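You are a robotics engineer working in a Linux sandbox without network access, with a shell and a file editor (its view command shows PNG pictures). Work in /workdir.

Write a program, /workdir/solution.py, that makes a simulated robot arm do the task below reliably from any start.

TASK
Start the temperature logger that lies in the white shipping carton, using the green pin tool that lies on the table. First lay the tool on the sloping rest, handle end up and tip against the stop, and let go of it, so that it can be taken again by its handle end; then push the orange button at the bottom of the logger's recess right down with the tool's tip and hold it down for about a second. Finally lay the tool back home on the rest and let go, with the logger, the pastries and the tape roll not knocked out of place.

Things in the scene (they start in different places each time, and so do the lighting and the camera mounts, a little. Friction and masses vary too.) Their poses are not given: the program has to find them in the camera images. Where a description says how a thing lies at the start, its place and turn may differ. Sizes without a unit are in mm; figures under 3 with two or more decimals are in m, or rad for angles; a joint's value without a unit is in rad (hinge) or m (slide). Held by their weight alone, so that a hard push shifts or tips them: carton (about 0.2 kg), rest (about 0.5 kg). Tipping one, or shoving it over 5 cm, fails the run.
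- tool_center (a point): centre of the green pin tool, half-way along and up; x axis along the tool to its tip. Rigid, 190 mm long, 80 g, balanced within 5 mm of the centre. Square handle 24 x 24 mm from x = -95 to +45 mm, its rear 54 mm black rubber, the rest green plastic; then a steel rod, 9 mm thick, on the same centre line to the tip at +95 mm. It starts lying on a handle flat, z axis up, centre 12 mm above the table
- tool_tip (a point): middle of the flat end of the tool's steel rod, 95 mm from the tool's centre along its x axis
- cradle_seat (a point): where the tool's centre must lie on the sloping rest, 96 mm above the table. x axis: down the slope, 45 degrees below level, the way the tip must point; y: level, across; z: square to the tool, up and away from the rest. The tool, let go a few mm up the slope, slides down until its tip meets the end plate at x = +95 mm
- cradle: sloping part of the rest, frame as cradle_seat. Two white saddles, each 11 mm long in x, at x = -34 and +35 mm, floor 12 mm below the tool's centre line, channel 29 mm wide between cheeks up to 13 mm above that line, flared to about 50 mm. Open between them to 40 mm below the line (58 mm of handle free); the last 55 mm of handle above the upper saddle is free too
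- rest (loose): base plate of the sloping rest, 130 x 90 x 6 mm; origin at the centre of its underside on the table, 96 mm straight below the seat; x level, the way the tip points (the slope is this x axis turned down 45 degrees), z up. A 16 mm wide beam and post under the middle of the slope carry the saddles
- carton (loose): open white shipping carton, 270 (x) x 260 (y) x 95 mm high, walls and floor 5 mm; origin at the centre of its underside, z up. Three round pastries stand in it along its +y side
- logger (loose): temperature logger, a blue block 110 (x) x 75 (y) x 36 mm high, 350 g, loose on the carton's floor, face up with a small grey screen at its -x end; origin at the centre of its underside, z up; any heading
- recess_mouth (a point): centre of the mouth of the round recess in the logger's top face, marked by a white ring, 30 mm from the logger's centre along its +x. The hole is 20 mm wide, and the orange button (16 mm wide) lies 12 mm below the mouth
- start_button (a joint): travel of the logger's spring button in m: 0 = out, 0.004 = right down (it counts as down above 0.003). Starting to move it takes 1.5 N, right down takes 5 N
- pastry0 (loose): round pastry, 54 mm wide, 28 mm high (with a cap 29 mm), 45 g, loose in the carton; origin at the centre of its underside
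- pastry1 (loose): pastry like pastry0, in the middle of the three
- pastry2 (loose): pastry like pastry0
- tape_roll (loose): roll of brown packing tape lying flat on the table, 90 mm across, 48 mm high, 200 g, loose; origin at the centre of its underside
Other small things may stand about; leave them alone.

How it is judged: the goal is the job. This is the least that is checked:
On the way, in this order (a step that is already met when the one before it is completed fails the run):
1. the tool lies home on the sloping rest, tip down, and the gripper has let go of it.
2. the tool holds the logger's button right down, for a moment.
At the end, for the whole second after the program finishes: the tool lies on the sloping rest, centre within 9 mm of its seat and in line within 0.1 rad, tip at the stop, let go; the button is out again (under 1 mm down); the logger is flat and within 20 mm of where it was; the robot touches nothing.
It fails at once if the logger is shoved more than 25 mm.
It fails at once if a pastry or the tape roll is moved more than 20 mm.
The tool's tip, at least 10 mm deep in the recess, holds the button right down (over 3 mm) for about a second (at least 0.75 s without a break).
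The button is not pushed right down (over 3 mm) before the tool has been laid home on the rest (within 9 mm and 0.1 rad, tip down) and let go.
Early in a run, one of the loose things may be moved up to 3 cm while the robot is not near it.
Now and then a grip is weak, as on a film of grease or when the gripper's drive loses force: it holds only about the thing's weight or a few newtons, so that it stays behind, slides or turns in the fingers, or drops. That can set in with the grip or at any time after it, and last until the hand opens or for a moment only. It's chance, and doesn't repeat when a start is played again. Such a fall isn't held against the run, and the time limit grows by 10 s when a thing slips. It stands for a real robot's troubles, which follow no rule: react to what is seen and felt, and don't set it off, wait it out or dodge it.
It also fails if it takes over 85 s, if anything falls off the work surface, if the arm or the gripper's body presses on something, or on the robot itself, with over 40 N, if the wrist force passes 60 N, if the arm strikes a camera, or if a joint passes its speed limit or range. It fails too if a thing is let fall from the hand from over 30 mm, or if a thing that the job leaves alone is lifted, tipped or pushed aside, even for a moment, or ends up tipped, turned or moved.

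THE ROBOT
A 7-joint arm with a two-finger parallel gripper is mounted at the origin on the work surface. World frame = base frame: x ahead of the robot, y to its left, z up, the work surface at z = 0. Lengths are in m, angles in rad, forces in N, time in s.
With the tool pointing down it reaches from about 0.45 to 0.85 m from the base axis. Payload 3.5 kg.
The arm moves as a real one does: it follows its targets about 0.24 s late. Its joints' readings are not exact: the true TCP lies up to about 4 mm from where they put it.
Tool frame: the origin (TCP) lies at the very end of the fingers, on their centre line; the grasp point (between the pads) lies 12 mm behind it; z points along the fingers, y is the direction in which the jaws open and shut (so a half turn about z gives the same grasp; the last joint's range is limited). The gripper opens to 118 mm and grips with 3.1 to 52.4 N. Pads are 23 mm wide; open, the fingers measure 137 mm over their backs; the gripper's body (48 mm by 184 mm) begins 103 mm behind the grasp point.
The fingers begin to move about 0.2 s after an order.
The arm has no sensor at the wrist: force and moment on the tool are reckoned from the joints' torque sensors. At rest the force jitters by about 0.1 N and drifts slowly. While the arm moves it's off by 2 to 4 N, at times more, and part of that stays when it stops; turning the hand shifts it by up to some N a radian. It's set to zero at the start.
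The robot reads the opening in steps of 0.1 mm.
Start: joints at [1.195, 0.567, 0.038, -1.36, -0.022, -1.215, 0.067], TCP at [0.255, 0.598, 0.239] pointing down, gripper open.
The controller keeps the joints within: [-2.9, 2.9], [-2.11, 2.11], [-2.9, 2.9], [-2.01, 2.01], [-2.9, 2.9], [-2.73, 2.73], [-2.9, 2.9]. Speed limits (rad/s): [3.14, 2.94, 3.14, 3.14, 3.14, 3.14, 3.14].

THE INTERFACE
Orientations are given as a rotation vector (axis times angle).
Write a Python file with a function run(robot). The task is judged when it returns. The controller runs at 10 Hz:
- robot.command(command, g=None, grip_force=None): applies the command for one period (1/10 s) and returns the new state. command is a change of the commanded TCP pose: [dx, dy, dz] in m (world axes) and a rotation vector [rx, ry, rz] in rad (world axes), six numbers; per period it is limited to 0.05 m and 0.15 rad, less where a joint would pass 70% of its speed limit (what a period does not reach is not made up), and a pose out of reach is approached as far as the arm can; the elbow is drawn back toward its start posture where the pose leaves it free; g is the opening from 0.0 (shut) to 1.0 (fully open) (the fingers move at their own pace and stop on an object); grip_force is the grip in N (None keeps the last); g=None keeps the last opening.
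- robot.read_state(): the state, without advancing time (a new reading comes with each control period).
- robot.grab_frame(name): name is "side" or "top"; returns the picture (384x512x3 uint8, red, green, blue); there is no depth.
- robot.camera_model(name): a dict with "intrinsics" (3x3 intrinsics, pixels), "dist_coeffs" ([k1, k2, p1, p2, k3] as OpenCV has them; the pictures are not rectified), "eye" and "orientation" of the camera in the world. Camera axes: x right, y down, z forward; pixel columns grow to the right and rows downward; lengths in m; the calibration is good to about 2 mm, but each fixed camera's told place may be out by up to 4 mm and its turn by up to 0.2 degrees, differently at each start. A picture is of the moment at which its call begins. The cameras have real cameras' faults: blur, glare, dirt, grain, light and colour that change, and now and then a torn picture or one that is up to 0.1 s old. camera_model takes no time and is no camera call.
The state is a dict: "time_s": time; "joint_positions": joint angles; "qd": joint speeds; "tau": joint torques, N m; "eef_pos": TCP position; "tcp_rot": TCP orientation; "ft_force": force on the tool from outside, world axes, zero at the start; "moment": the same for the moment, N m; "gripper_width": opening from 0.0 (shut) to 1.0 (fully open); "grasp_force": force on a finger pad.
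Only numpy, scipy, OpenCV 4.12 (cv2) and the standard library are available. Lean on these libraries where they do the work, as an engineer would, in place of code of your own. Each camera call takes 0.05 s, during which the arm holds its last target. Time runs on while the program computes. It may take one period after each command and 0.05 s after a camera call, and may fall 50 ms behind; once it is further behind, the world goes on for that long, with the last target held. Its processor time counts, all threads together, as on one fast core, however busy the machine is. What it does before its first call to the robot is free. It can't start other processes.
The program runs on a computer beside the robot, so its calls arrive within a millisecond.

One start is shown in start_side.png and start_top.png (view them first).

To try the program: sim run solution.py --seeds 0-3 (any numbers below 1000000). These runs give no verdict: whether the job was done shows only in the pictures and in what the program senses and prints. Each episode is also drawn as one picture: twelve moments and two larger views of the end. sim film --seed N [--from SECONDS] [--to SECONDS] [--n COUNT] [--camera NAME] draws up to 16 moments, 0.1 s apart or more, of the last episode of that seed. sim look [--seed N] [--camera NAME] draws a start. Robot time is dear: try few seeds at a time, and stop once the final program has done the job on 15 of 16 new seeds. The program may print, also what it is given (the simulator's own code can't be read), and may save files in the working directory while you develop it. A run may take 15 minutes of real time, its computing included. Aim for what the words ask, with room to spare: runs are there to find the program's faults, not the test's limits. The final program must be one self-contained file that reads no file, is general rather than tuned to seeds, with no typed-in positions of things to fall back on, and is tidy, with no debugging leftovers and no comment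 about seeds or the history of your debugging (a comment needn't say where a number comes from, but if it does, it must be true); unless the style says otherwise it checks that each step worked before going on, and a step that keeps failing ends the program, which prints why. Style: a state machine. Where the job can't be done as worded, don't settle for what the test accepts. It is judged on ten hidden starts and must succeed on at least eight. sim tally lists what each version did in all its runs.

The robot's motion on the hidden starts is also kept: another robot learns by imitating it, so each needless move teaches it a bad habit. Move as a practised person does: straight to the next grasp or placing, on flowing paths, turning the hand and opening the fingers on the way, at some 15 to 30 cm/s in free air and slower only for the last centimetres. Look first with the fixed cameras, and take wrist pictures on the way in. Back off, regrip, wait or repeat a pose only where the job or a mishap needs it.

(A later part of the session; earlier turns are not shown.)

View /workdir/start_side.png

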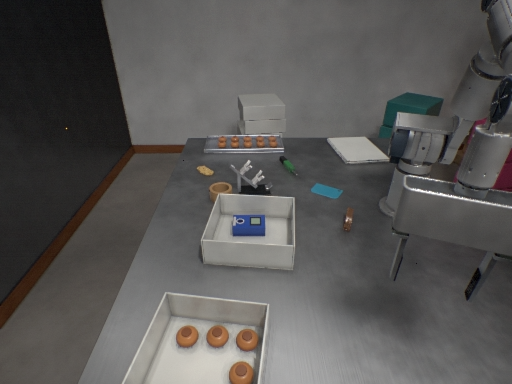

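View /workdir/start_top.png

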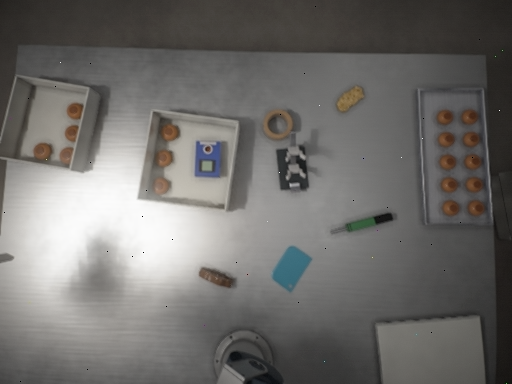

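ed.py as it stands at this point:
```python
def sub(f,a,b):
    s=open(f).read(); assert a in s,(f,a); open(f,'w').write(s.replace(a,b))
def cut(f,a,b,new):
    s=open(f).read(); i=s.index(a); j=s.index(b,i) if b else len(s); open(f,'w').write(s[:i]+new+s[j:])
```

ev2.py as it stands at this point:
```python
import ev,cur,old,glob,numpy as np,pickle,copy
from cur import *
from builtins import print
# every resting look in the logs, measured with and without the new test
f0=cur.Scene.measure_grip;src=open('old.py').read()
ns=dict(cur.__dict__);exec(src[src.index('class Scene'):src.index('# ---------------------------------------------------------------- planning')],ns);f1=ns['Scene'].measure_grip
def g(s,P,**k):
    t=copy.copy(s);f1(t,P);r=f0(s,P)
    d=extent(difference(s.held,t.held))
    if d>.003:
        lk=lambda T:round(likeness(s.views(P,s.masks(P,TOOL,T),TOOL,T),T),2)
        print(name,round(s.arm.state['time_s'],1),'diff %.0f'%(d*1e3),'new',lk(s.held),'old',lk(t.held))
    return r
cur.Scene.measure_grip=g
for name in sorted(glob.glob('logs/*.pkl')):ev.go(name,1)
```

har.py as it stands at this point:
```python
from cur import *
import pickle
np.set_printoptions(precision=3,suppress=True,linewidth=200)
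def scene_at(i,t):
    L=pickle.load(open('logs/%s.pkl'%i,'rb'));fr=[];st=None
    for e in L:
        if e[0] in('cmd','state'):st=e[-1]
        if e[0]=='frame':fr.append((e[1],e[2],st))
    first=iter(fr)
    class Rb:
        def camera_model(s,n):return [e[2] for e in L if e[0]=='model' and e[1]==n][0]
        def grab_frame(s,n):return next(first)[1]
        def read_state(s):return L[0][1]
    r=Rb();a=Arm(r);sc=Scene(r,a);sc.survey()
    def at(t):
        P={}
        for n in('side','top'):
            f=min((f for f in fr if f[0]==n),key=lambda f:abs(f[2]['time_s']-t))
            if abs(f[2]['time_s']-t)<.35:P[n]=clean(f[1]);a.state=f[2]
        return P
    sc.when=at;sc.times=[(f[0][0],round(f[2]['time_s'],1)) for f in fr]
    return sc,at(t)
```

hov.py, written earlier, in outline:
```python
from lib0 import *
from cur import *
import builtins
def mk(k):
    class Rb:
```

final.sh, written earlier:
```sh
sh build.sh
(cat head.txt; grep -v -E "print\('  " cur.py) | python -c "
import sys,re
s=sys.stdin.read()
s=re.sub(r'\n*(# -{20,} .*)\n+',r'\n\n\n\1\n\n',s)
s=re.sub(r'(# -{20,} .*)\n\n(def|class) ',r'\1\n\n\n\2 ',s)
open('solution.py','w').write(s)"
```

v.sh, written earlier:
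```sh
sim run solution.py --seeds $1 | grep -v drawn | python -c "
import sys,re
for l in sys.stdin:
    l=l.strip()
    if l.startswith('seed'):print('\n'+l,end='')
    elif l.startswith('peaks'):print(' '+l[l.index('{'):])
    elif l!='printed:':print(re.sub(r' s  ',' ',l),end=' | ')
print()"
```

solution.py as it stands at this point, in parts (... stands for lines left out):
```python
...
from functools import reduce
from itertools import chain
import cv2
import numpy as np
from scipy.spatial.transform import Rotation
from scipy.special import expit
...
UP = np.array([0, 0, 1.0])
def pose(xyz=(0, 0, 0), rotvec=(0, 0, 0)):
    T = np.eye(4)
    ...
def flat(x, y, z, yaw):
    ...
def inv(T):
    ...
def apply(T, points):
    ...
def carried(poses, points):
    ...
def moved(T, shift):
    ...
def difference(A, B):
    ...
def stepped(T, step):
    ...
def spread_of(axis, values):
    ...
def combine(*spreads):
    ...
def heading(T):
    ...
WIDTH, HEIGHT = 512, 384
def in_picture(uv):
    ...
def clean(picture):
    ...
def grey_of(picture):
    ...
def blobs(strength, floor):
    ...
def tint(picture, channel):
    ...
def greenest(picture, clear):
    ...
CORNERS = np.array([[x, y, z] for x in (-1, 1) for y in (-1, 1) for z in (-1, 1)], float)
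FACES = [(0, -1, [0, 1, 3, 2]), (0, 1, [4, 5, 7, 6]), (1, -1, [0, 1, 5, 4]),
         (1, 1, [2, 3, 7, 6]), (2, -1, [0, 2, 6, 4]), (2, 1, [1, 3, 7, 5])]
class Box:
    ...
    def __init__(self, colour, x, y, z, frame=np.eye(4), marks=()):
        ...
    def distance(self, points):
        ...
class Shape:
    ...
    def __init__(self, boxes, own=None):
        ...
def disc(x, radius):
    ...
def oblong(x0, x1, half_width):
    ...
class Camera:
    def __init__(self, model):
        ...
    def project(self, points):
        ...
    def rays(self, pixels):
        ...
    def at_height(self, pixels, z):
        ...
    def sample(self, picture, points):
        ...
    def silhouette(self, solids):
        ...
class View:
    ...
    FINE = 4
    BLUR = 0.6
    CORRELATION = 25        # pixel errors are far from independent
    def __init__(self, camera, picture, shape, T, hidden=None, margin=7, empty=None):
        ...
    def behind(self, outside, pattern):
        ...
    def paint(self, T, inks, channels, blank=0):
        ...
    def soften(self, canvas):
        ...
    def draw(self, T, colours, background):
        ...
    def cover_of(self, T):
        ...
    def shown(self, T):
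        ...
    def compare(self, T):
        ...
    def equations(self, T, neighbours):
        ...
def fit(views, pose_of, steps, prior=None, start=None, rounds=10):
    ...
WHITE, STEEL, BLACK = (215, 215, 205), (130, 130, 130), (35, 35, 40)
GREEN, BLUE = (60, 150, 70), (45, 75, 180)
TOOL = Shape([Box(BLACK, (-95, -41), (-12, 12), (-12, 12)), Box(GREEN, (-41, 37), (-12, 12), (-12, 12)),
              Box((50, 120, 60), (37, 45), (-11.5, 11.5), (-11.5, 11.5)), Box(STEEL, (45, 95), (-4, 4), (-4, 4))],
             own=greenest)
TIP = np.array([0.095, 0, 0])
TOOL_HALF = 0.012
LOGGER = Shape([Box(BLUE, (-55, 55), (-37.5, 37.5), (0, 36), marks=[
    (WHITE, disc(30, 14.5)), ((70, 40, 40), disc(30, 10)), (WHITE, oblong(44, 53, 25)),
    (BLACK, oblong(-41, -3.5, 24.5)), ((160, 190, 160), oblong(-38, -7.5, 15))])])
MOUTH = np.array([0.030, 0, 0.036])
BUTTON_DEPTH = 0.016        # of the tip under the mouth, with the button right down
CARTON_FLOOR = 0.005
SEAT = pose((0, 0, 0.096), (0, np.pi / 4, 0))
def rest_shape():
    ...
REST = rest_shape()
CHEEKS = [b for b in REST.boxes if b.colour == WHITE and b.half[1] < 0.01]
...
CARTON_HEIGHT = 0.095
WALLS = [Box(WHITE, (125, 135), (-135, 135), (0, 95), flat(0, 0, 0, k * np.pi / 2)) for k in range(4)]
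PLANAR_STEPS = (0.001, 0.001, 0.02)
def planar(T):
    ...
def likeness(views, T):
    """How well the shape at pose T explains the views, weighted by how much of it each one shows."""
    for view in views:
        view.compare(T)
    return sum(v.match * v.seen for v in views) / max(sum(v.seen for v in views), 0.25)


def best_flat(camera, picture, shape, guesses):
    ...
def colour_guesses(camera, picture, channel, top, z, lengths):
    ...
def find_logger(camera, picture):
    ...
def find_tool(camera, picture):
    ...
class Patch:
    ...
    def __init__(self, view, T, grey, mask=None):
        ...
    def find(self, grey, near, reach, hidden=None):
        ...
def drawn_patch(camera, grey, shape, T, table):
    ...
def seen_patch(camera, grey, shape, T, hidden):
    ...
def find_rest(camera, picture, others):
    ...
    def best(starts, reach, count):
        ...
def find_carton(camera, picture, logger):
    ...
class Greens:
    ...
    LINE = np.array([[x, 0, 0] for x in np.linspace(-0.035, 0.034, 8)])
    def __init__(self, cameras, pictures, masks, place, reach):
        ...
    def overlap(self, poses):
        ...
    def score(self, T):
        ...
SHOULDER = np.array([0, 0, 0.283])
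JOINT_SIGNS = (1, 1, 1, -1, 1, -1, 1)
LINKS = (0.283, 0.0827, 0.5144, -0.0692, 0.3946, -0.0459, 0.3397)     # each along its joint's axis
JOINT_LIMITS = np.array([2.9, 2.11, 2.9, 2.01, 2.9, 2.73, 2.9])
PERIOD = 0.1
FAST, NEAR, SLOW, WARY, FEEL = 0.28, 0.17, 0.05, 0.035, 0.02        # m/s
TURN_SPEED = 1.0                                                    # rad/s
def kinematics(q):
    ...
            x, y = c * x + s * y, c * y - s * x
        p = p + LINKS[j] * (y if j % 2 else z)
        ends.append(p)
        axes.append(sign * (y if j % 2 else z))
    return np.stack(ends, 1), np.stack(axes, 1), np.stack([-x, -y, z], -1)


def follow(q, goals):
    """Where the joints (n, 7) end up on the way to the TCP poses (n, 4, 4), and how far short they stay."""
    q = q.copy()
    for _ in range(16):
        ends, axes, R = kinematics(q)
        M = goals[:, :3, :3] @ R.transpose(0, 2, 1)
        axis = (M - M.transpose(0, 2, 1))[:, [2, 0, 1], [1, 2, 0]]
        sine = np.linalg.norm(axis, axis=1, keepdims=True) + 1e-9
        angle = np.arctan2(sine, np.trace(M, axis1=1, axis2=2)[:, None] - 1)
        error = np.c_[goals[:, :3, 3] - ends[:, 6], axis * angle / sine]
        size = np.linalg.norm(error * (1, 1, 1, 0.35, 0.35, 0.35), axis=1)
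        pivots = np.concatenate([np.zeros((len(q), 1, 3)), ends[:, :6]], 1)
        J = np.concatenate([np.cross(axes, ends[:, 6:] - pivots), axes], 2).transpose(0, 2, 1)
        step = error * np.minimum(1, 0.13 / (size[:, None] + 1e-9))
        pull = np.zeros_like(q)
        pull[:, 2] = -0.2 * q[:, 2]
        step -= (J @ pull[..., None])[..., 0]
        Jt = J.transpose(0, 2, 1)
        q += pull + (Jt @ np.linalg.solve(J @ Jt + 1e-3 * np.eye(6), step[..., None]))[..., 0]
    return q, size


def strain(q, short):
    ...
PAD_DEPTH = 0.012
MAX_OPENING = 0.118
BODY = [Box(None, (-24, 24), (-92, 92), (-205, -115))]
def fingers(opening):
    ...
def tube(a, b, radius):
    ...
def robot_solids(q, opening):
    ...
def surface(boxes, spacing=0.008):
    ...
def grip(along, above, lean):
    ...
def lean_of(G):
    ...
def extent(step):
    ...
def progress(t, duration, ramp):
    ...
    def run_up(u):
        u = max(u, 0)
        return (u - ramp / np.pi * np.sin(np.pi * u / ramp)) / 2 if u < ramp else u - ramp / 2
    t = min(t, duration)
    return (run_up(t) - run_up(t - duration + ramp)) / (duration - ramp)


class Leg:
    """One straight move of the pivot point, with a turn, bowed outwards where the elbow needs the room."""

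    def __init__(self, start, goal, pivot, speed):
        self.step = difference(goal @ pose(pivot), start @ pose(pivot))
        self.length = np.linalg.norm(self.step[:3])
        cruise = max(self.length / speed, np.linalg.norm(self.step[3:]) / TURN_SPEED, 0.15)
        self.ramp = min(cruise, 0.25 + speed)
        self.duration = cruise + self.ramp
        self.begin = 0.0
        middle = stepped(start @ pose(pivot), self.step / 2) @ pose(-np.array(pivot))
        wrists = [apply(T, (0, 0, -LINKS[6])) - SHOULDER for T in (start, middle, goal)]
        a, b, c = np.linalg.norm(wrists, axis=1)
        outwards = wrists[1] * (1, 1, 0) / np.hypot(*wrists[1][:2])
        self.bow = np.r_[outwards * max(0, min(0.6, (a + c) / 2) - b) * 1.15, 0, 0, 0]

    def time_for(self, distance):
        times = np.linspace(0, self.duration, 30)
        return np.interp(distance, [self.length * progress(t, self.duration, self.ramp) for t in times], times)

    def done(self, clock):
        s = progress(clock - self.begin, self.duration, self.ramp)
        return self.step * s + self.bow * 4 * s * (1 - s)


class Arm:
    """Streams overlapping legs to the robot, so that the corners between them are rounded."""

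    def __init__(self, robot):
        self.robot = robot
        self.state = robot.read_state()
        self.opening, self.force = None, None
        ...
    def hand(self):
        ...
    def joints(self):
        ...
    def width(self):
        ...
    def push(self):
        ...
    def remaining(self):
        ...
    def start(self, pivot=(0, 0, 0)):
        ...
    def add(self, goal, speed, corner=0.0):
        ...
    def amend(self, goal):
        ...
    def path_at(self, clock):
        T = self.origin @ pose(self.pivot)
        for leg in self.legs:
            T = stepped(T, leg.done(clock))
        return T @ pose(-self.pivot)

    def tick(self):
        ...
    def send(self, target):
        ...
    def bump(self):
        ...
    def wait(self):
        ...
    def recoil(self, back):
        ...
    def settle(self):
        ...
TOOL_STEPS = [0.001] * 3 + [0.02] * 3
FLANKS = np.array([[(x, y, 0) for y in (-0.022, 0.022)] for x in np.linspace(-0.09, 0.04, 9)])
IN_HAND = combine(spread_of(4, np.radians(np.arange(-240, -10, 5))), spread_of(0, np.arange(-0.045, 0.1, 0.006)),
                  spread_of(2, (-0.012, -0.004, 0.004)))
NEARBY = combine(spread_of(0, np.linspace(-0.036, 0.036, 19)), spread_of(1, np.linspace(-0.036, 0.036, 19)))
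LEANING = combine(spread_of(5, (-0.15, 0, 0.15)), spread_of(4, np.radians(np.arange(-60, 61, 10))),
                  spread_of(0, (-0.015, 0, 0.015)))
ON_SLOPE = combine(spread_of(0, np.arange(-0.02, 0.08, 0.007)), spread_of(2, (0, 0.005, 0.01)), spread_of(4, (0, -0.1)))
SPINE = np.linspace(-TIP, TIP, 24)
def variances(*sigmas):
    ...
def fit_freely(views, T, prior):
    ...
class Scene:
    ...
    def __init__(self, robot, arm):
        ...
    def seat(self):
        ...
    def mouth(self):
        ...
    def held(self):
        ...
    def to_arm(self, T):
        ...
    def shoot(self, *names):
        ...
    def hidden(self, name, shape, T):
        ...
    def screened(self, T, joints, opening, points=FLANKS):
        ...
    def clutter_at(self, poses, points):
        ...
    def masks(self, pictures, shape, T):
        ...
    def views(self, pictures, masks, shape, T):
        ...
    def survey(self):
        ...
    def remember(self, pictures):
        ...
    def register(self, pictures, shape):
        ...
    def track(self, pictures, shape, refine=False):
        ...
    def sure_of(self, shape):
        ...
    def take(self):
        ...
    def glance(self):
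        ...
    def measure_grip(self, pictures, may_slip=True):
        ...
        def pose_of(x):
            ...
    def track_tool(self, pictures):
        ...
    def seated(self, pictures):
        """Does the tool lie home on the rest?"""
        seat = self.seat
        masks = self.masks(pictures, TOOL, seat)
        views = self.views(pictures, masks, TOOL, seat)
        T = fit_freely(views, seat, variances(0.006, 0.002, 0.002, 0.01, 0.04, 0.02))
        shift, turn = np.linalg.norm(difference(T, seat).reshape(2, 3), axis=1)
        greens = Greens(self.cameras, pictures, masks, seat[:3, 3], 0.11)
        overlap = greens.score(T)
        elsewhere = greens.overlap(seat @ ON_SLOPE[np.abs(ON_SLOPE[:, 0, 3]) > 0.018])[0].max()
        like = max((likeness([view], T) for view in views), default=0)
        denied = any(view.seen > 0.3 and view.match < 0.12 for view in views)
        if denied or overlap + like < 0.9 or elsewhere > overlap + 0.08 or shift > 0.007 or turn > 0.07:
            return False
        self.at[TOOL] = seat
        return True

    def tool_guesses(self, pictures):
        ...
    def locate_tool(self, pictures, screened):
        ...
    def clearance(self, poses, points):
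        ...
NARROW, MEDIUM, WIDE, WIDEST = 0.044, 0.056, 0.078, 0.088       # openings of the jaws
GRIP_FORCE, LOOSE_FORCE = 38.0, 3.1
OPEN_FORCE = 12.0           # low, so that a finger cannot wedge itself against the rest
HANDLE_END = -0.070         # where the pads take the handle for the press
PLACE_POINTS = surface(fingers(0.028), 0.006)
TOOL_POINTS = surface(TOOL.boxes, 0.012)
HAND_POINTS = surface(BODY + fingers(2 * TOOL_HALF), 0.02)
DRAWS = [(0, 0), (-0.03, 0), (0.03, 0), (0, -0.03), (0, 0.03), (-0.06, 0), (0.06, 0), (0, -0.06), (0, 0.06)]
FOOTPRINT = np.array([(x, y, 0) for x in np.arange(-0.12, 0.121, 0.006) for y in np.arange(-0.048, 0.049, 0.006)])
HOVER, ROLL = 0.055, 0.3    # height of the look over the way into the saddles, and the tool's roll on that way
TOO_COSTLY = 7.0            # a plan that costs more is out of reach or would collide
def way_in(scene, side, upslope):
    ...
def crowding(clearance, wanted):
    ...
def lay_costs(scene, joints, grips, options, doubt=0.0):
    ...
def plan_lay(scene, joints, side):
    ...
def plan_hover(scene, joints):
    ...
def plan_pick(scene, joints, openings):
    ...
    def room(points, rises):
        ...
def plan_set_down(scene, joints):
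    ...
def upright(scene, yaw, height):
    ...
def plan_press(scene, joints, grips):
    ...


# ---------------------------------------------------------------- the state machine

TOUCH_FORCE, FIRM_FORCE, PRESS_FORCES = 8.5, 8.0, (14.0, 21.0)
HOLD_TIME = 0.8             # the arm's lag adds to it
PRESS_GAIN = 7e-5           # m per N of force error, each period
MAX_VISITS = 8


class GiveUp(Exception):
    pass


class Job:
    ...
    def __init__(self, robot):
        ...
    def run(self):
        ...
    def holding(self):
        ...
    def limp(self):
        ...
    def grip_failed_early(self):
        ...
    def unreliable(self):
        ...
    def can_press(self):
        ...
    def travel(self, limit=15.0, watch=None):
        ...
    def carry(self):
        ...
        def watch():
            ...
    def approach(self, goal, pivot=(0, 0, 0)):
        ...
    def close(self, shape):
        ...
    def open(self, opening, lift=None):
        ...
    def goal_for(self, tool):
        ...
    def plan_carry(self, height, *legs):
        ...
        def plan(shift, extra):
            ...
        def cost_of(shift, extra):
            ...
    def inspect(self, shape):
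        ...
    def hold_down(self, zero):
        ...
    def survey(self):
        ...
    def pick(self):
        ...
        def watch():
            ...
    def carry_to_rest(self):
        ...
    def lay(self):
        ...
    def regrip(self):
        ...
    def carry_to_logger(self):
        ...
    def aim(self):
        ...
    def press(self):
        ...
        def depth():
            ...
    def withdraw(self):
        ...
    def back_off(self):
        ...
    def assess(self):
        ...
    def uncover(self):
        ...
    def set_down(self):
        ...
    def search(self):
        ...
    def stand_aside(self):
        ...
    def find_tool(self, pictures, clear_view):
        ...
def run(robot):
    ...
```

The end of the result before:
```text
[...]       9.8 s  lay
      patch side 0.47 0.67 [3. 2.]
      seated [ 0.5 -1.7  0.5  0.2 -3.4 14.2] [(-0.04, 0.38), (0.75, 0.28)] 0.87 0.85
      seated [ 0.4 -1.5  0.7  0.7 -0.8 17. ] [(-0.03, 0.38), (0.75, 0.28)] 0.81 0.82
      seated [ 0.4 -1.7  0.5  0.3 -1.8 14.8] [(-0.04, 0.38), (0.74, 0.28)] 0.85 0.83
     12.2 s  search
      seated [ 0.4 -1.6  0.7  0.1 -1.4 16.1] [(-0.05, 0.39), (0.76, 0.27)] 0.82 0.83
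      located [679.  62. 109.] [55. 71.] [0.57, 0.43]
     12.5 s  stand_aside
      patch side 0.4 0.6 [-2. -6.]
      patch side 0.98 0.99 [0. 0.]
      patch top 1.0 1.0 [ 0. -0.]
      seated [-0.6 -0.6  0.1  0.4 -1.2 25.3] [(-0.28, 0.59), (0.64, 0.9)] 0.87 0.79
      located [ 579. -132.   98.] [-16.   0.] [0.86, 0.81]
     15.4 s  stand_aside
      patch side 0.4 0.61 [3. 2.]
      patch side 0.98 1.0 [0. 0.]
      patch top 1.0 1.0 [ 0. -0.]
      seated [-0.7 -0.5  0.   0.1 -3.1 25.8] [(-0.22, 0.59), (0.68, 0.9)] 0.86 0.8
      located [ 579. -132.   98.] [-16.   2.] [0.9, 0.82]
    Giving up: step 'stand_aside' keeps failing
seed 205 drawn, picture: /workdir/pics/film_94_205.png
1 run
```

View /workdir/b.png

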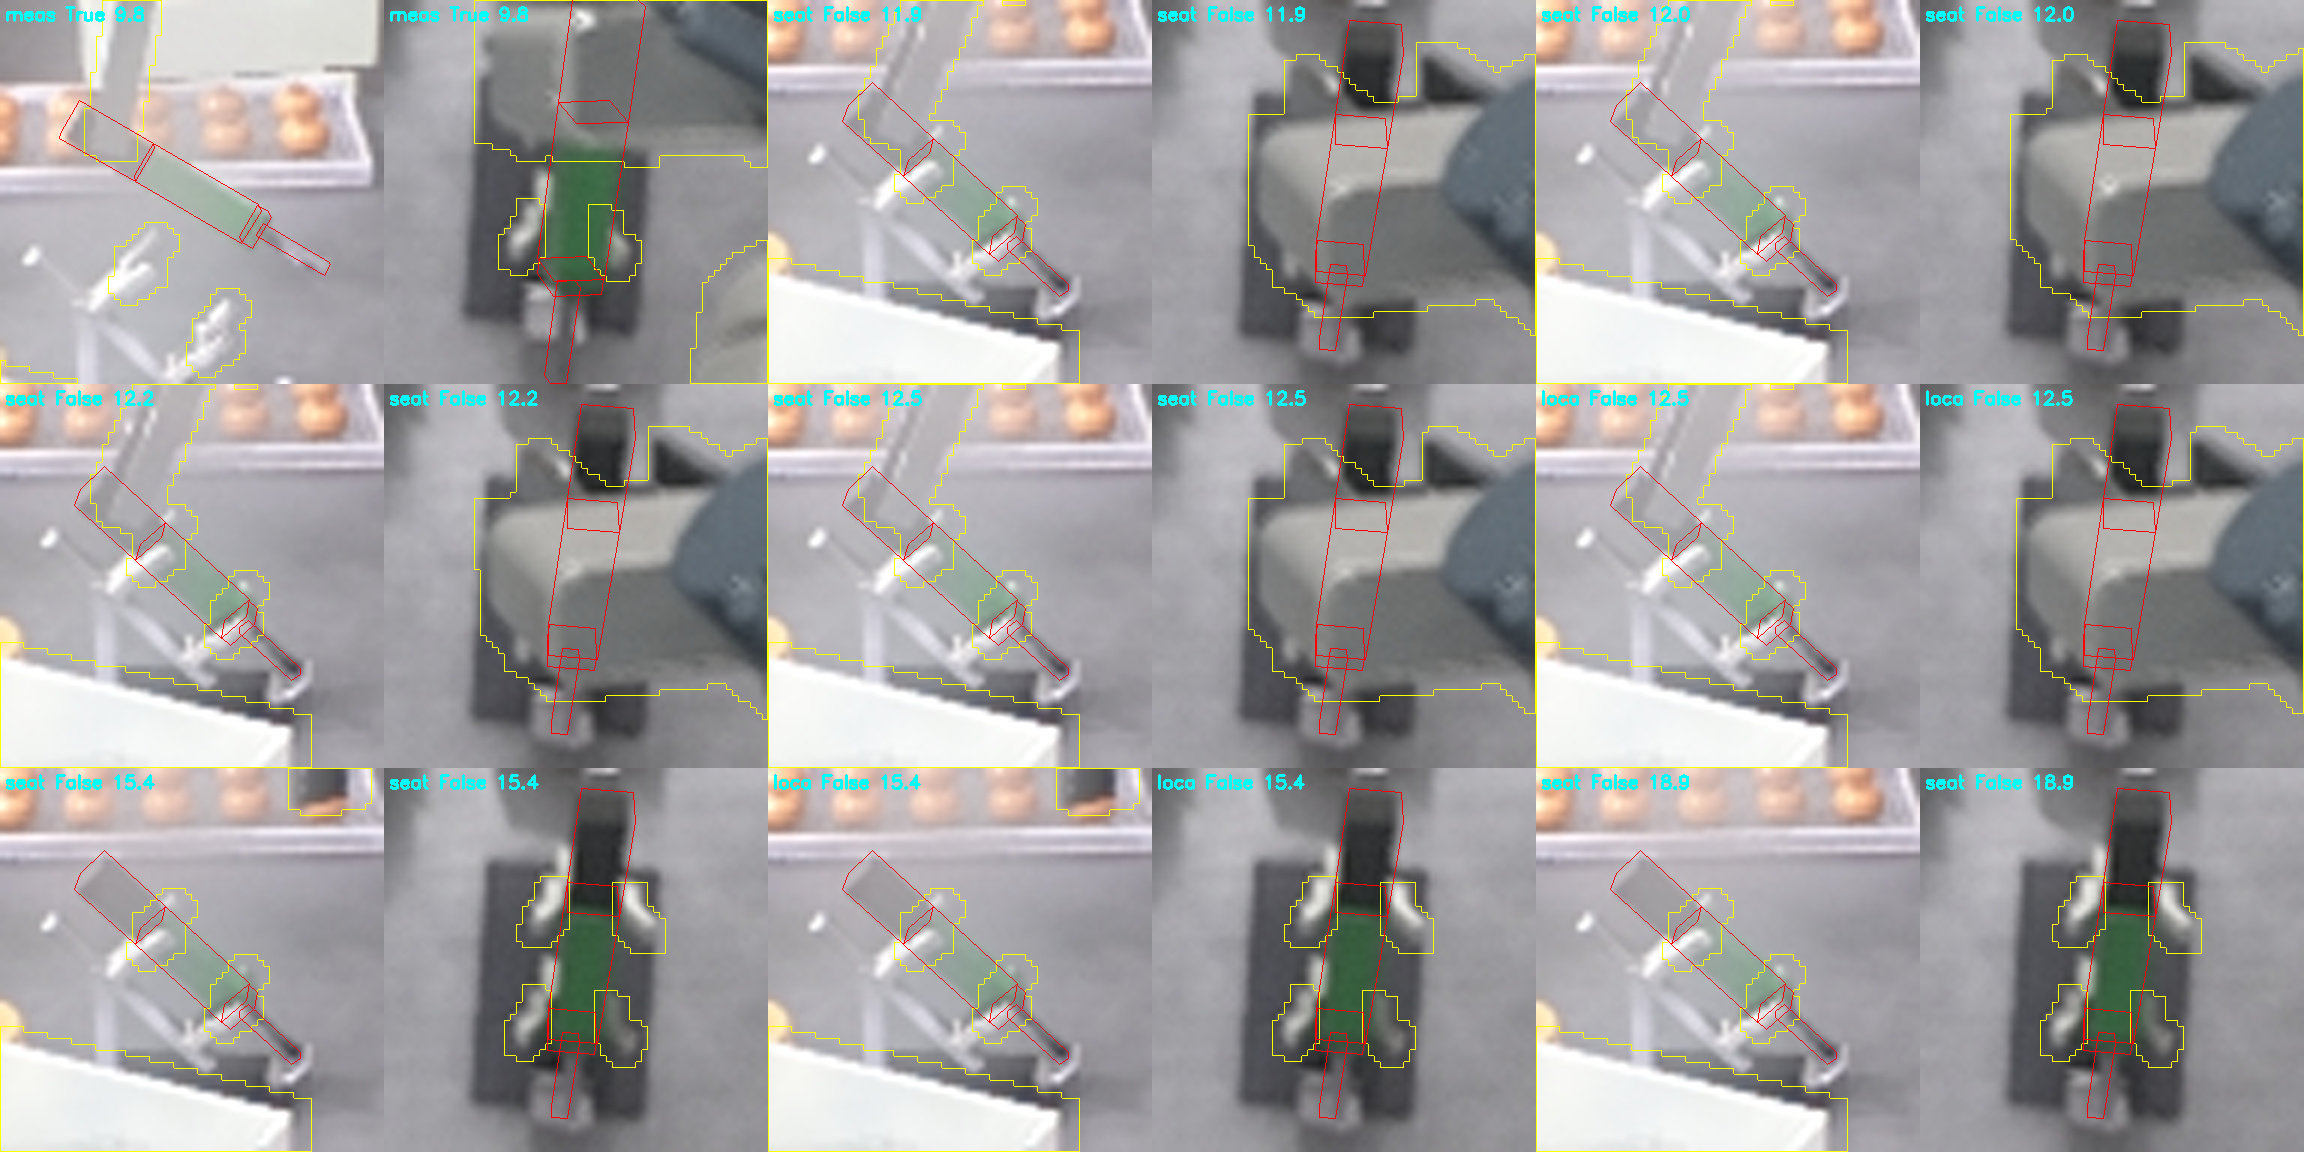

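```bash
cd /workdir; export OPENBLAS_NUM_THREADS=1; python - <<'E'
from ed import *
sub('scene.py',"denied = any(view.seen > 0.3 and view.match < 0.12 for view in views)","denied = overlap < 0.68 and any(view.seen > 0.3 and view.match < 0.12 for view in views)")
sub('things.py',"sum(v.match * v.seen for v in views)","sum(max(v.match, 0) * v.seen for v in views)")
E
sh final.sh; python st.py | grep -E "\[0\]|21092|62423|90193"; python ev2.py | head; cp solution.py v4.py; sh v.sh 205-210
```

```text
[(0.6, 0.54), (0.1, 0.74)] logs/17206.pkl last 0.23 best 0.24 at -6 350 [0]
[(-0.03, 0.37), (0.84, 0.25)] logs/21092.pkl first 0.84 best 0.87 at -6 51 [1]
[(-0.24, 0.6), (0.69, 0.9)] logs/21092.pkl last 0.88 best 0.89 at 1 247 [1]
[(-0.25, 0.53)] logs/36793.pkl first 0.01 best 0.32 at -20 54 [0]
[(0.15, 0.25), (-0.04, 0.82)] logs/57043.pkl first 0.00 best 0.00 at -20 45 [0]
[(0.06, 0.4)] logs/60519.pkl first 0.00 best 0.00 at -20 92 [0]
[(-0.01, 0.37), (-0.57, 0.19)] logs/62423.pkl first 0.21 best 0.53 at 1 131 [0]
[(0.45, 0.4), (0.94, 0.74)] logs/62423.pkl last 0.85 best 0.89 at 8 275 [1]
[(0.86, 0.4), (0.89, 0.38)] logs/90193.pkl first 0.90 best 0.91 at 1 284 [1]
[(0.94, 0.62)] logs/90193.pkl last 0.87 best 0.89 at -6 117 [1]
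logs/57043.pkl 9.8 diff 6 new 0.7 old 0.69
logs/57043.pkl 10.0 diff 29 new 0.72 old 0.03

seed 205: ran (29.85 s, 2.05 s of it while the program computed) {'wrist_N': 24.24, 'joint_speed': 0.4}
0.0 survey | 0.2 pick | 6.8 carry_to_rest | 9.8 lay | 12.1 regrip | 13.9 carry_to_logger | 18.0 aim | 18.1 press | held the button for 0.8 s, last with 20 N | 21.6 carry_to_rest | 25.4 lay | 27.4 withdraw | Done: the button has been held down and the tool is home. | 
seed 206: ran (29.42 s, 1.93 s of it while the program computed) {'wrist_N': 30.37, 'joint_speed': 0.43}
0.0 survey | 0.2 pick | 6.8 carry_to_rest | 9.8 lay | 11.9 regrip | 13.7 carry_to_logger | 17.7 aim | 17.8 press | held the button for 0.9 s, last with 20 N | 21.5 carry_to_rest | 25.1 lay | 27.1 withdraw | Done: the button has been held down and the tool is home. | 
seed 207: ran (28.02 s, 1.47 s of it while the program computed) {'wrist_N': 23.54, 'joint_speed': 0.32}
0.0 survey | 0.2 pick | 6.5 carry_to_rest | 9.9 lay | 12.0 regrip | 13.7 carry_to_logger | 17.0 aim | 17.1 press | held the button for 0.8 s, last with 12 N | 20.5 carry_to_rest | 23.8 lay | 25.7 withdraw | Done: the button has been held down and the tool is home. | 
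seed 208: ran (31.21 s, 1.76 s of it while the program computed) {'wrist_N': 25.57, 'joint_speed': 0.41}
0.0 survey | 0.2 pick | 6.7 carry_to_rest | 11.0 lay | 13.3 regrip | 15.5 carry_to_logger | 19.6 aim | 19.7 press | held the button for 0.8 s, last with 20 N | 23.1 carry_to_rest | 26.8 lay | 28.8 withdraw | Done: the button has been held down and the tool is home. | 
seed 209: ran (28.64 s, 1.84 s of it while the program computed) {'wrist_N': 28.52, 'joint_speed': 0.41}
0.0 survey | 0.2 pick | 6.5 carry_to_rest | 9.2 lay | 11.4 regrip | 13.1 carry_to_logger | 17.2 aim | 17.5 press | held the button for 0.8 s, last with 21 N | 20.7 carry_to_rest | 24.2 lay | 26.3 withdraw | Done: the button has been held down and the tool is home. | 
seed 210: ran (32.07 s, 2.38 s of it while the program computed) {'wrist_N': 25.78, 'joint_speed': 0.52}
0.0 survey | 0.2 pick | 6.8 carry_to_rest | 9.5 lay | 11.9 regrip | 13.5 carry_to_logger | 17.1 aim | the tool has shifted in the fingers | 17.5 press | the tip has missed the recess | 19.1 back_off | 19.5 assess | 20.0 aim | 20.3 press | held the button for 0.8 s, last with 20 N | 23.9 carry_to_rest | 27.7 lay | 29.7 withdraw | Done: the button has been held down and the tool is home. | 6 run |
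```

```bash
cd /workdir; export OPENBLAS_NUM_THREADS=1; sh v.sh 211-216
```

```text

seed 211: ran (29.24 s, 1.99 s of it while the program computed) {'wrist_N': 29.12, 'joint_speed': 0.47}
0.0 survey | 0.2 pick | 7.1 carry_to_rest | 10.1 lay | 12.3 regrip | 14.3 carry_to_logger | 18.0 aim | 18.1 press | held the button for 0.8 s, last with 22 N | 21.5 carry_to_rest | 24.9 lay | 26.9 withdraw | Done: the button has been held down and the tool is home. | 
seed 212: ran (29.9 s, 1.85 s of it while the program computed) {'wrist_N': 29.52, 'joint_speed': 0.46}
0.0 survey | 0.2 pick | 6.8 carry_to_rest | 11.1 lay | 13.2 regrip | 14.8 carry_to_logger | 18.5 aim | the tool has shifted in the fingers | 18.9 press | held the button for 0.8 s, last with 27 N | 22.3 carry_to_rest | 25.5 lay | 27.6 withdraw | Done: the button has been held down and the tool is home. | 
seed 213: ran (33.09 s, 1.99 s of it while the program computed) {'wrist_N': 26.5, 'joint_speed': 0.44}
0.0 survey | 0.2 pick | 6.4 carry_to_rest | 6.4 set_down | 8.8 pick | 10.7 carry_to_rest | 14.4 lay | 16.6 regrip | 17.6 carry_to_logger | 21.6 aim | 21.7 press | held the button for 0.9 s, last with 25 N | 25.2 carry_to_rest | 28.7 lay | 30.7 withdraw | Done: the button has been held down and the tool is home. | 
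seed 214: ran (27.65 s, 1.85 s of it while the program computed) {'wrist_N': 27.29, 'joint_speed': 0.49}
0.0 survey | 0.2 pick | 6.5 carry_to_rest | 9.1 lay | 11.2 regrip | 12.7 carry_to_logger | 16.3 aim | 16.4 press | held the button for 0.8 s, last with 29 N | 20.0 carry_to_rest | 23.2 lay | 25.3 withdraw | Done: the button has been held down and the tool is home. | 
seed 215: ran (28.54 s, 1.54 s of it while the program computed) {'wrist_N': 26.85, 'joint_speed': 0.42}
0.0 survey | 0.2 pick | 6.4 carry_to_rest | 9.1 lay | 11.2 regrip | 13.0 carry_to_logger | 17.1 aim | 17.2 press | held the button for 0.8 s, last with 20 N | 20.4 carry_to_rest | 24.2 lay | 26.2 withdraw | Done: the button has been held down and the tool is home. | 
seed 216: stopped at 20.87 s: the arm or the gripper's body pressed on something with over 40 N (20.87 s, 1.72 s of it while the program computed) {'wrist_N': 46.83, 'joint_speed': 0.7}
0.0 survey | 0.2 pick | 6.8 back_off | 7.8 assess | 8.6 search | 8.8 pick | the tool lies where the hand cannot take it | 8.8 stand_aside | 12.7 pick | the tool lies where the hand cannot take it | 12.7 stand_aside | bumped into something: [ 3.6 33.7  0.4] N | 15.5 stand_aside | 18.0 pick | the tool lies where the hand cannot take it | 18.0 stand_aside | bumped into something: [-12.7  35.5  24.8] N | 6 run |
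```

```bash
cd /workdir; export OPENBLAS_NUM_THREADS=1; cp $(ls -t pics/film_*_216.png | head -1) b.png; sed 's/^MAX_VISITS = 8/MAX_VISITS = 1/' dev.py > dev2.py; sim run dev2.py --seeds 216 | cut -c1-230
```

View /workdir/b.png

```text
seed 216: ran (10.06 s, 0.66 s of it while the program computed)
  peaks (forces smoothed over 0.04 s; joint_speed as a share of its limit): {'wrist_N': 1.66, 'joint_speed': 0.7}
  printed:
    id 71249 []
      0.0 s  survey
      0.2 s  pick
      pick [14.  0. -1.] 30.0 0.0 326.04 0.078
      patch top 1.0 0.97 [0. 0.]
      track T ['top'] 0.88 0.92 533.0 [ 2. -5.]
         -> [-0.   0.1] -0.0 0.88 False
      patch side 1.0 0.97 [-0.  0.]
      track T ['side'] 0.71 0.94 126.0 [11. -6.]
         -> [11. -1.] 0.0 0.91 True
      patch side 0.93 0.87 [-0.  0.]
      6.7 s  back_off
      7.7 s  assess
      RESYNC [  60.2  241.6  133.6  -28.7  195.4 -273.5]
      8.5 s  search
      seated [ 0.4 -0.1 -0.1  0.1 -8.6  0.5] [(-0.22, 0.31)] 0.64 0.65
      track T ['side', 'top'] 0.91 0.94 132.0 [ 4. -2.]
         -> [3.1 0.8] -0.01 0.94 False
    Giving up: step 'pick' keeps failing
seed 216 drawn, picture: /workdir/pics/film_107_216.png
1 run
```

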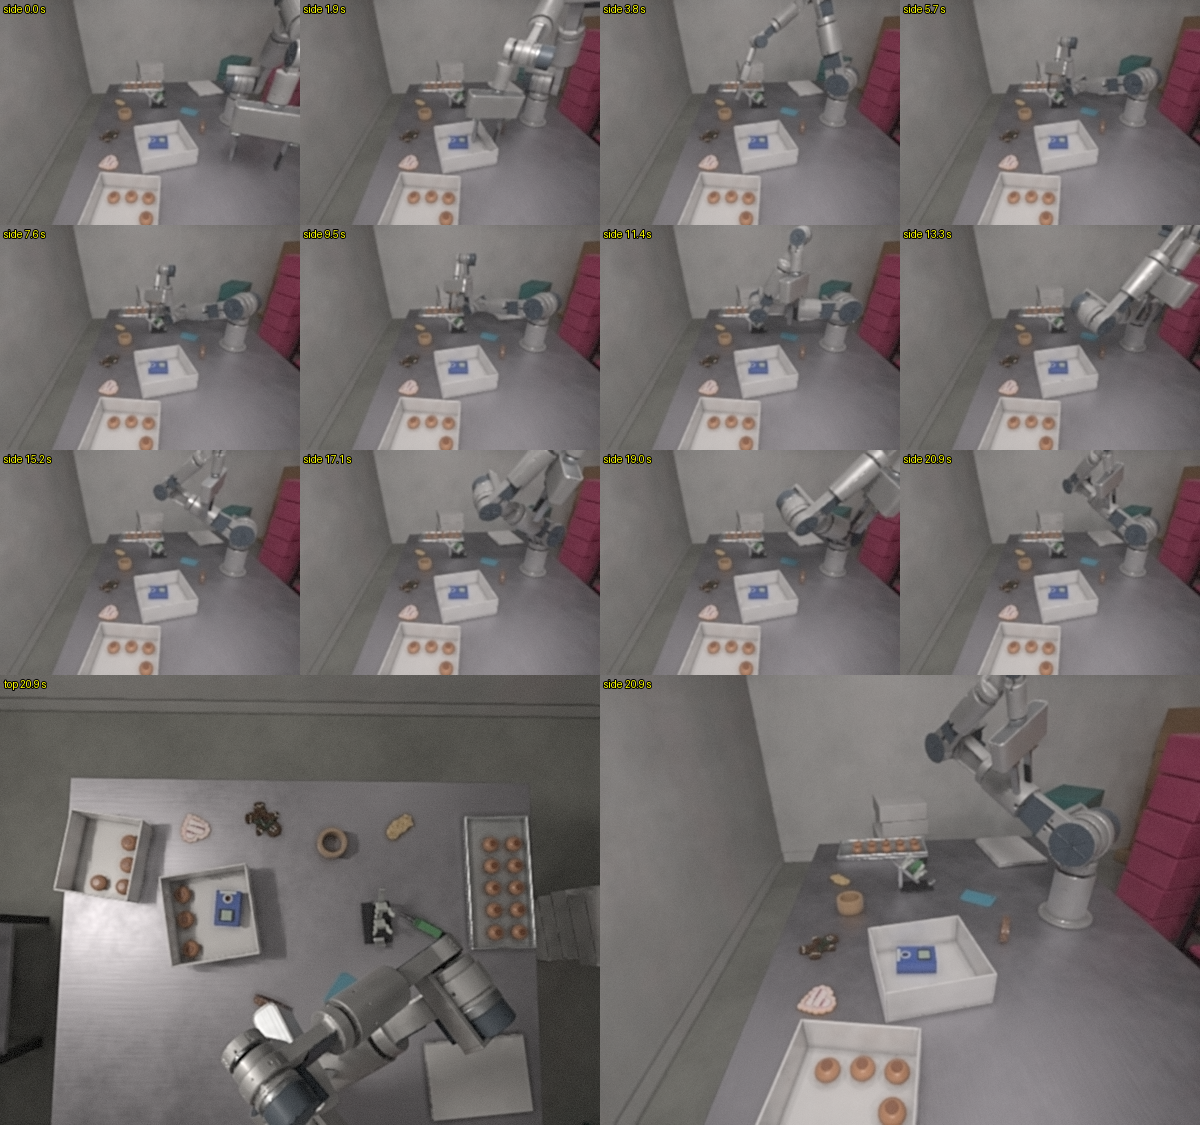

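```bash
cd /workdir; export OPENBLAS_NUM_THREADS=1; python - <<'E'
from har import *
import cur
sc,_=scene_at(71249,0);print([np.r_[T[:3,3],np.degrees(heading(T))] for T in sc.at.values()])
L=pickle.load(open('logs/71249.pkl','rb'))
for e in [e for e in L if e[0]=='cmd'][::4]:print(round(e[3]['time_s'],1),e[3]['joint_positions'].round(2),e[3]['eef_pos'],e[1][3:].round(3))
q0=np.array(L[0][1]['joint_positions']);G=grip(.008,.005,.52);H=sc.at[TOOL]@G
print(follow(q0[None],H[None]),difference(H,pose(L[0][1]['eef_pos'],L[0][1]['tcp_rot'])))
import glob
for f in glob.glob('logs/*.pkl'):
    s,_=scene_at(f[5:-4],0);print(int(np.degrees(heading(s.at[TOOL]))%360),int(np.degrees(heading(s.at[REST]))%360),s.at[TOOL][:2,3].round(2),s.at[REST][:2,3].round(2),end=' | ')
E
```

```text
[array([ 0.525,  0.225,  0.005, -2.859]), array([   0.487,   -0.241,   -0.   , -174.751]), array([ 0.455, -0.408,  0.012, 62.296])]
0.9 [ 1.19  0.57  0.04 -1.36 -0.02 -1.22  0.07] [0.255 0.598 0.238] [-0.001 -0.002  0.008]
1.3 [ 1.14  0.56  0.04 -1.37 -0.05 -1.21 -0.06] [0.29  0.579 0.238] [-0.009 -0.019  0.08 ]
1.7 [ 0.97  0.54  0.04 -1.44 -0.13 -1.13 -0.48] [0.402 0.506 0.233] [-0.009 -0.02   0.082]
2.1 [ 0.78  0.51  0.05 -1.53 -0.2  -1.   -0.94] [0.502 0.417 0.227] [-0.009 -0.02   0.082]
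2.5 [ 0.58  0.46  0.07 -1.64 -0.23 -0.83 -1.43] [0.576 0.321 0.222] [-0.009 -0.02   0.082]
2.9 [ 0.32  0.41  0.13 -1.75 -0.19 -0.66 -1.98] [0.623 0.217 0.216] [-0.009 -0.02   0.082]
3.3 [-0.05  0.37  0.29 -1.84 -0.04 -0.56 -2.64] [0.642 0.106 0.209] [-0.009 -0.02   0.082]
3.7 [-0.8   0.4   0.99 -1.98 -0.26 -0.56 -2.89] [0.641 0.005 0.199] [-0.01  -0.021  0.087]
4.1 [-1.34  0.88  1.74 -2.   -0.77 -1.01 -2.9 ] [ 0.613 -0.097  0.185] [-0.009 -0.02   0.082]
4.5 [-1.26  1.5   2.42 -1.96 -1.11 -1.85 -2.9 ] [ 0.595 -0.131  0.23 ] [-0.008 -0.017  0.071]
4.9 [-1.12  1.77  2.86 -1.99 -1.09 -2.35 -2.9 ] [ 0.534 -0.166  0.231] [-0. -0.  0.]
5.4 [-1.07  1.87  2.9  -2.   -1.12 -2.45 -2.9 ] [ 0.527 -0.166  0.188] [-0.  0.  0.]
5.8 [-1.02  1.94  2.9  -2.01 -1.18 -2.5  -2.9 ] [ 0.532 -0.157  0.153] [-0.  0.  0.]
6.3 [-1.01  1.96  2.9  -2.01 -1.19 -2.51 -2.9 ] [ 0.533 -0.155  0.145] [0. 0. 0.]
6.7 [-1.01  1.96  2.9  -2.01 -1.19 -2.51 -2.9 ] [ 0.533 -0.155  0.144] [0. 0. 0.]
7.1 [-1.01  1.96  2.9  -2.01 -1.19 -2.51 -2.9 ] [ 0.533 -0.155  0.144] [0. 0. 0.]
7.5 [-1.01  1.95  2.9  -2.01 -1.18 -2.51 -2.9 ] [ 0.532 -0.155  0.147] [0. 0. 0.]
7.9 [-1.02  1.89  2.9  -1.97 -1.13 -2.49 -2.86] [ 0.533 -0.154  0.177] [0. 0. 0.]
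8.3 [-1.02  1.88  2.9  -1.97 -1.13 -2.49 -2.85] [ 0.533 -0.155  0.179] [0. 0. 0.]
(array([[-0.98 ,  0.918, -0.094, -1.571, -2.544,  1.045, -2.544]]), array([0.])) [ 0.207 -0.993 -0.231 -0.337 -0.71   2.961]
170 188 [ 0.46 -0.41] [ 0.53 -0.21] | 184 187 [ 0.58 -0.4 ] [ 0.44 -0.2 ] | 77 169 [ 0.55 -0.24] [ 0.55 -0.11] | 177 186 [ 0.57 -0.38] [ 0.45 -0.02] | 133 193 [ 0.47 -0.38] [ 0.61 -0.02] | 170 192 [ 0.55 -0.26] [ 0.46 -0.17] | 176 191 [ 0.6  -0.36] [ 0.43 -0.07] | 187 169 [ 0.55 -0.34] [ 0.58 -0.01] | 99 175 [ 0.52 -0.38] [ 0.5  -0.02] | 149 187 [ 0.55 -0.43] [ 0.54 -0.11] | 122 173 [ 0.51 -0.26] [ 0.66 -0.09] | 128 176 [ 0.59 -0.26] [ 0.56 -0.08] | 153 173 [ 0.52 -0.38] [ 0.42 -0.1 ] | 186 173 [ 0.58 -0.4 ] [ 0.59 -0.15] | 167 187 [ 0.6  -0.24] [ 0.53 -0.06] | 169 187 [ 0.52 -0.23] [ 0.61 -0.08] | 163 193 [ 0.53 -0.34] [ 0.62 -0.01] | 185 167 [ 0.49 -0.4 ] [ 0.48 -0.06] | 104 178 [ 0.5  -0.28] [ 0.5  -0.06] | 202 178 [ 0.63 -0.24] [ 0.5  -0.14] | 185 179 [ 0.49 -0.24] [ 0.48 -0.05] | 187 190 [ 0.57 -0.4 ] [ 0.64 -0.17] | 123 167 [ 0.51 -0.35] [ 0.49 -0.1 ] | 169 174 [ 0.62 -0.28] [ 0.56 -0.09] | 204 183 [ 0.62 -0.23] [ 0.45 -0.16] | 165 168 [ 0.46 -0.28] [ 0.57 -0.11] | 175 189 [ 0.51 -0.24] [0.59 0.03] | 205 166 [ 0.55 -0.3 ] [ 0.39 -0.17] | 62 185 [ 0.46 -0.41] [ 0.49 -0.24] | 147 177 [ 0.57 -0.23] [ 0.66 -0.16] | 157 180 [ 0.5  -0.41] [ 0.54 -0.1 ] | 143 165 [ 0.47 -0.43] [ 0.4  -0.21] | 195 177 [ 0.45 -0.28] [ 0.41 -0.14] | 98 193 [ 0.57 -0.32] [ 0.42 -0.09] | 102 178 [ 0.53 -0.32] [ 0.63 -0.21] | 158 179 [ 0.38 -0.4 ] [ 0.55 -0.04] |
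```

```bash
cd /workdir; export OPENBLAS_NUM_THREADS=1; python - <<'E'
from ed import *
sub('arm.py','''def follow(q, goals):
    """Where the joints (n, 7) end up on the way to the TCP poses (n, 4, 4), and how far short they stay."""
    q = q.copy()
''','''def swivel(position, rotation):
    """Rough angles of the first and the last joint for TCP poses, with the hand pointing more or less down."""
    wrist = position - LINKS[6] * rotation[..., 2]
    azimuth = np.arctan2(wrist[..., 1], wrist[..., 0])
    jaws = np.arctan2(rotation[..., 1, 1], rotation[..., 0, 1])
    return np.stack([azimuth, (azimuth - jaws + np.pi / 2) % (2 * np.pi) - np.pi], -1)


def follow(q, goals):
    """Where the joints (n, 7) end up on the way to the TCP poses (n, 4, 4), and how far short they stay."""
    q = q.copy()
    ends, _, R = kinematics(q)
    q[:, [0, 6]] += swivel(goals[:, :3, 3], goals[:, :3, :3]) - swivel(ends[:, 6], R)
''')
cut('arm.py',"class Leg:","    def time_for",'''class Leg:
    """One straight move of the pivot point, with a turn, bowed outwards where the elbow needs the room."""

    def __init__(self, start, goal, pivot, speed):
        # A wide turn about the vertical goes the way round that keeps the last joint in its range.
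        first, last = swivel(goal[:3, 3], goal[:3, :3]) - swivel(start[:3, 3], start[:3, :3])
        self.spin = np.r_[0, 0, 0, 0, 0, first - last if abs(first - last) > 2.6 else 0]
        self.step = difference(goal @ pose(pivot), stepped(start @ pose(pivot), self.spin))
        self.length = np.linalg.norm(self.step[:3])
        cruise = max(self.length / speed, np.linalg.norm((self.step + self.spin)[3:]) / TURN_SPEED, 0.15)
        self.ramp = min(cruise, 0.25 + speed)
        self.duration = cruise + self.ramp
        self.begin = 0.0
        middle = stepped(stepped(start @ pose(pivot), self.spin / 2), self.step / 2) @ pose(-np.array(pivot))
        wrists = [apply(T, (0, 0, -LINKS[6])) - SHOULDER for T in (start, middle, goal)]
        a, b, c = np.linalg.norm(wrists, axis=1)
        outwards = wrists[1] * (1, 1, 0) / np.hypot(*wrists[1][:2])
        self.bow = np.r_[outwards * max(0, min(0.6, (a + c) / 2) - b) * 1.15, 0, 0, 0]

''')
cut('arm.py',"    def done(self, clock):","class Arm:",'''    def advance(self, T, clock):
        s = progress(clock - self.begin, self.duration, self.ramp)
        return stepped(stepped(T, self.spin * s), self.step * s + self.bow * 4 * s * (1 - s))


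''')
sub('arm.py',"T = stepped(T, leg.done(clock))","T = leg.advance(T, clock)")
E
sh final.sh; awk 'length>120' solution.py; cat > mc3.py <<'E'
from hov import *
import cur,time
from builtins import print
np.set_printoptions(precision=2)
rng=np.random.default_rng(2);sc=mk(0);sc.carton=flat(.55,.25,0,0);sc.clutter=np.zeros((384,512),bool)
out=[];cur.print=lambda *a:out.append(a)
class Rb:
    def read_state(s):return dict(time_s=0,eef_pos=np.zeros(3),tcp_rot=np.zeros(3))
def setq(a,q):
    e,_,R=kinematics(q[None]);a.state.update(joint_positions=q,eef_pos=e[0,6],tcp_rot=Rotation.from_matrix(R[0]).as_rotvec(),gripper_width=.2);a.target=a.hand
def runp(a,tag):
    q=a.joints[None];Q=[];S=[]
    for t in np.r_[np.arange(0,a.remaining,.2),a.remaining]:
        q,s=follow(q,a.path_at(t)[None]);Q.append(q[0]);S.append(s[0])
    Q=np.array(Q);m=(JOINT_LIMITS-np.abs(Q)).min(0);v=np.abs(np.diff(Q,axis=0)).max()/.2;setq(a,Q[-1])
    if m.min()<0 or v>2 or max(S)>.005:bad.append('%s j%d %.2f v%.1f s%.0f'%(tag,m.argmin()+1,m.min(),v,max(S)*1e3))
n=0
while n<150:
    hd=rng.uniform(40,215) if n<100 else rng.uniform(215,400)
    r=flat(rng.uniform(.4,.67),rng.uniform(-.24,.02),0,np.radians(rng.uniform(165,195)));t=flat(rng.uniform(.38,.63),rng.uniform(-.43,-.23),.012,np.radians(hd))
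    sc.at[REST],sc.at[TOOL]=r,t;sc.at[LOGGER]=flat(rng.uniform(.42,.68),rng.uniform(.14,.3),.005,rng.uniform(0,6));sc.carton=moved(flat(0,0,0,0),sc.at[LOGGER][:3,3]*(1,1,0)+(0,.04,0))
    if np.linalg.norm(r[:2,3]-t[:2,3])<.13 or np.hypot(*r[:2,3])<.42 or np.hypot(*t[:2,3])>.74 or sc.clearance(t[None],TOOL_POINTS)[0]<.01:continue
    n+=1;bad=[];j=Job.__new__(Job);a=j.arm=sc.arm=Arm(Rb());j.scene=sc;j.wary=False;setq(a,q0);sc.first_place=t
    for k in range(3):
        G,_,c=plan_pick(sc,a.joints,(WIDE,MEDIUM) if k==0 else (MEDIUM,))
        if c>7:bad.append('NOPICK');break
        if k==0:j.approach(t@G)
        else:a.start((0,0,-PAD_DEPTH));a.add(sc.at[TOOL]@G,NEAR)
        runp(a,'pick');sc.grip=G;side,hover,cost=plan_hover(sc,a.joints)
        if cost<7:break
        spot,(touch,*_)=plan_set_down(sc,a.joints);j.plan_carry(.035,(moved(touch,UP*.023),NEAR,.012),(touch,SLOW,.008));runp(a,'hop');sc.at[TOOL]=spot;bad.append('set')
    if c<=7:
        def torest(tag):
            side,hover,cost=plan_hover(sc,a.joints);over = moved(hover, UP * max(0.155 - apply(hover, TIP)[2], 0.02))
            j.plan_carry(0.145, (j.goal_for(over), FAST, 0.045), (j.goal_for(hover), NEAR, 0.04));a.add(j.goal_for(plan_lay(sc,a.joints,side)[0][2]),SLOW);runp(a,tag)
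        torest('lay1')
        sc.grip,yaw=plan_press(sc,a.joints,np.array([grip(HANDLE_END,0,l) for l in np.radians(np.arange(40,91,5))]));a.start();a.add(sc.seat@sc.grip,NEAR);runp(a,'regrip')
        j.plan_carry(.135,(j.goal_for(upright(sc,yaw,.095)),FAST,.035),(j.goal_for(upright(sc,yaw,-.016)),NEAR,.03));runp(a,'press');torest('lay2')
    if bad:print(n,'hd %.0f'%(hd%360),t[:2,3],r[:2,3],bad)
E
python mc3.py
```

```text
7 hd 107 [ 0.48 -0.39] [ 0.66 -0.09] ['regrip j4 0.27 v2.0 s0']
25 hd 184 [ 0.45 -0.28] [ 0.52 -0.17] ['regrip j4 0.07 v2.2 s0', 'press j4 0.22 v2.2 s0']
28 hd 117 [ 0.62 -0.41] [ 0.46 -0.01] ['set']
51 hd 181 [ 0.61 -0.4 ] [ 0.44 -0.18] ['set']
76 hd 152 [ 0.6  -0.35] [ 0.44 -0.11] ['set']
79 hd 139 [ 0.61 -0.3 ] [0.46 0.01] ['set']
86 hd 122 [ 0.6 -0.3] [ 0.45 -0.18] ['lay1 j6 -0.39 v2.3 s10', 'regrip j6 -0.43 v0.7 s0', 'press j6 -0.52 v1.3 s0', 'lay2 j6 -0.47 v1.2 s0']
97 hd 122 [ 0.51 -0.42] [ 0.6  -0.18] ['press j4 0.20 v2.0 s0']
101 hd 29 [ 0.45 -0.31] [ 0.45 -0.03] ['pick j4 -0.03 v1.7 s0']
102 hd 25 [ 0.56 -0.31] [ 0.49 -0.  ] ['pick j4 0.05 v2.0 s0']
104 hd 298 [ 0.42 -0.27] [0.52 0.01] ['set', 'set', 'set', 'lay1 j4 -0.51 v3.0 s1', 'regrip j4 -0.51 v3.1 s1']
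106 hd 317 [ 0.54 -0.23] [ 0.45 -0.04] ['set', 'pick j4 0.05 v2.1 s0', 'lay1 j4 0.02 v3.0 s1']
109 hd 23 [ 0.41 -0.35] [ 0.66 -0.14] ['pick j4 -0.12 v2.9 s0']
110 hd 271 [ 0.41 -0.28] [ 0.48 -0.  ] ['set']
111 hd 11 [ 0.55 -0.41] [ 0.46 -0.03] ['pick j7 -0.60 v2.9 s1', 'hop j7 -0.37 v0.4 s0', 'set', 'NOPICK']
116 hd 14 [ 0.52 -0.34] [ 0.63 -0.19] ['regrip j4 0.21 v2.1 s0']
117 hd 295 [ 0.4  -0.32] [ 0.43 -0.06] ['set', 'set', 'set', 'lay1 j4 -0.57 v2.4 s1', 'regrip j4 -0.57 v5.1 s0', 'press j7 -0.29 v2.1 s0']
118 hd 249 [ 0.38 -0.4 ] [ 0.49 -0.01] ['pick j4 -0.04 v0.7 s0', 'lay1 j4 -0.04 v0.9 s0']
120 hd 329 [ 0.61 -0.38] [ 0.58 -0.08] ['NOPICK']
121 hd 300 [ 0.49 -0.29] [0.57 0.02] ['set', 'pick j4 -0.04 v2.7 s0', 'lay1 j4 -0.07 v1.1 s0']
122 hd 331 [ 0.39 -0.28] [ 0.58 -0.13] ['NOPICK']
124 hd 350 [ 0.41 -0.37] [ 0.48 -0.11] ['set']
125 hd 337 [ 0.41 -0.33] [ 0.65 -0.03] ['set']
130 hd 17 [ 0.49 -0.35] [ 0.52 -0.02] ['pick j7 -0.48 v2.4 s1', 'hop j7 -0.30 v0.5 s0', 'set', 'NOPICK']
133 hd 280 [ 0.58 -0.23] [ 0.48 -0.15] ['set']
135 hd 309 [ 0.5  -0.26] [ 0.64 -0.05] ['lay1 j4 -0.12 v2.3 s0', 'regrip j4 -0.12 v3.9 s0']
138 hd 297 [ 0.38 -0.42] [ 0.55 -0.09] ['set', 'lay1 j4 -0.03 v1.0 s0']
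145 hd 317 [ 0.41 -0.41] [ 0.54 -0.06] ['NOPICK']
148 hd 306 [ 0.47 -0.43] [ 0.44 -0.06] ['set', 'pick j4 0.13 v2.1 s0', 'lay1 j4 0.13 v3.7 s0']
149 hd 311 [ 0.6  -0.38] [0.62 0.02] ['lay1 j4 0.09 v2.4 s0']
150 hd 321 [ 0.41 -0.26] [ 0.61 -0.14] ['NOPICK']
```

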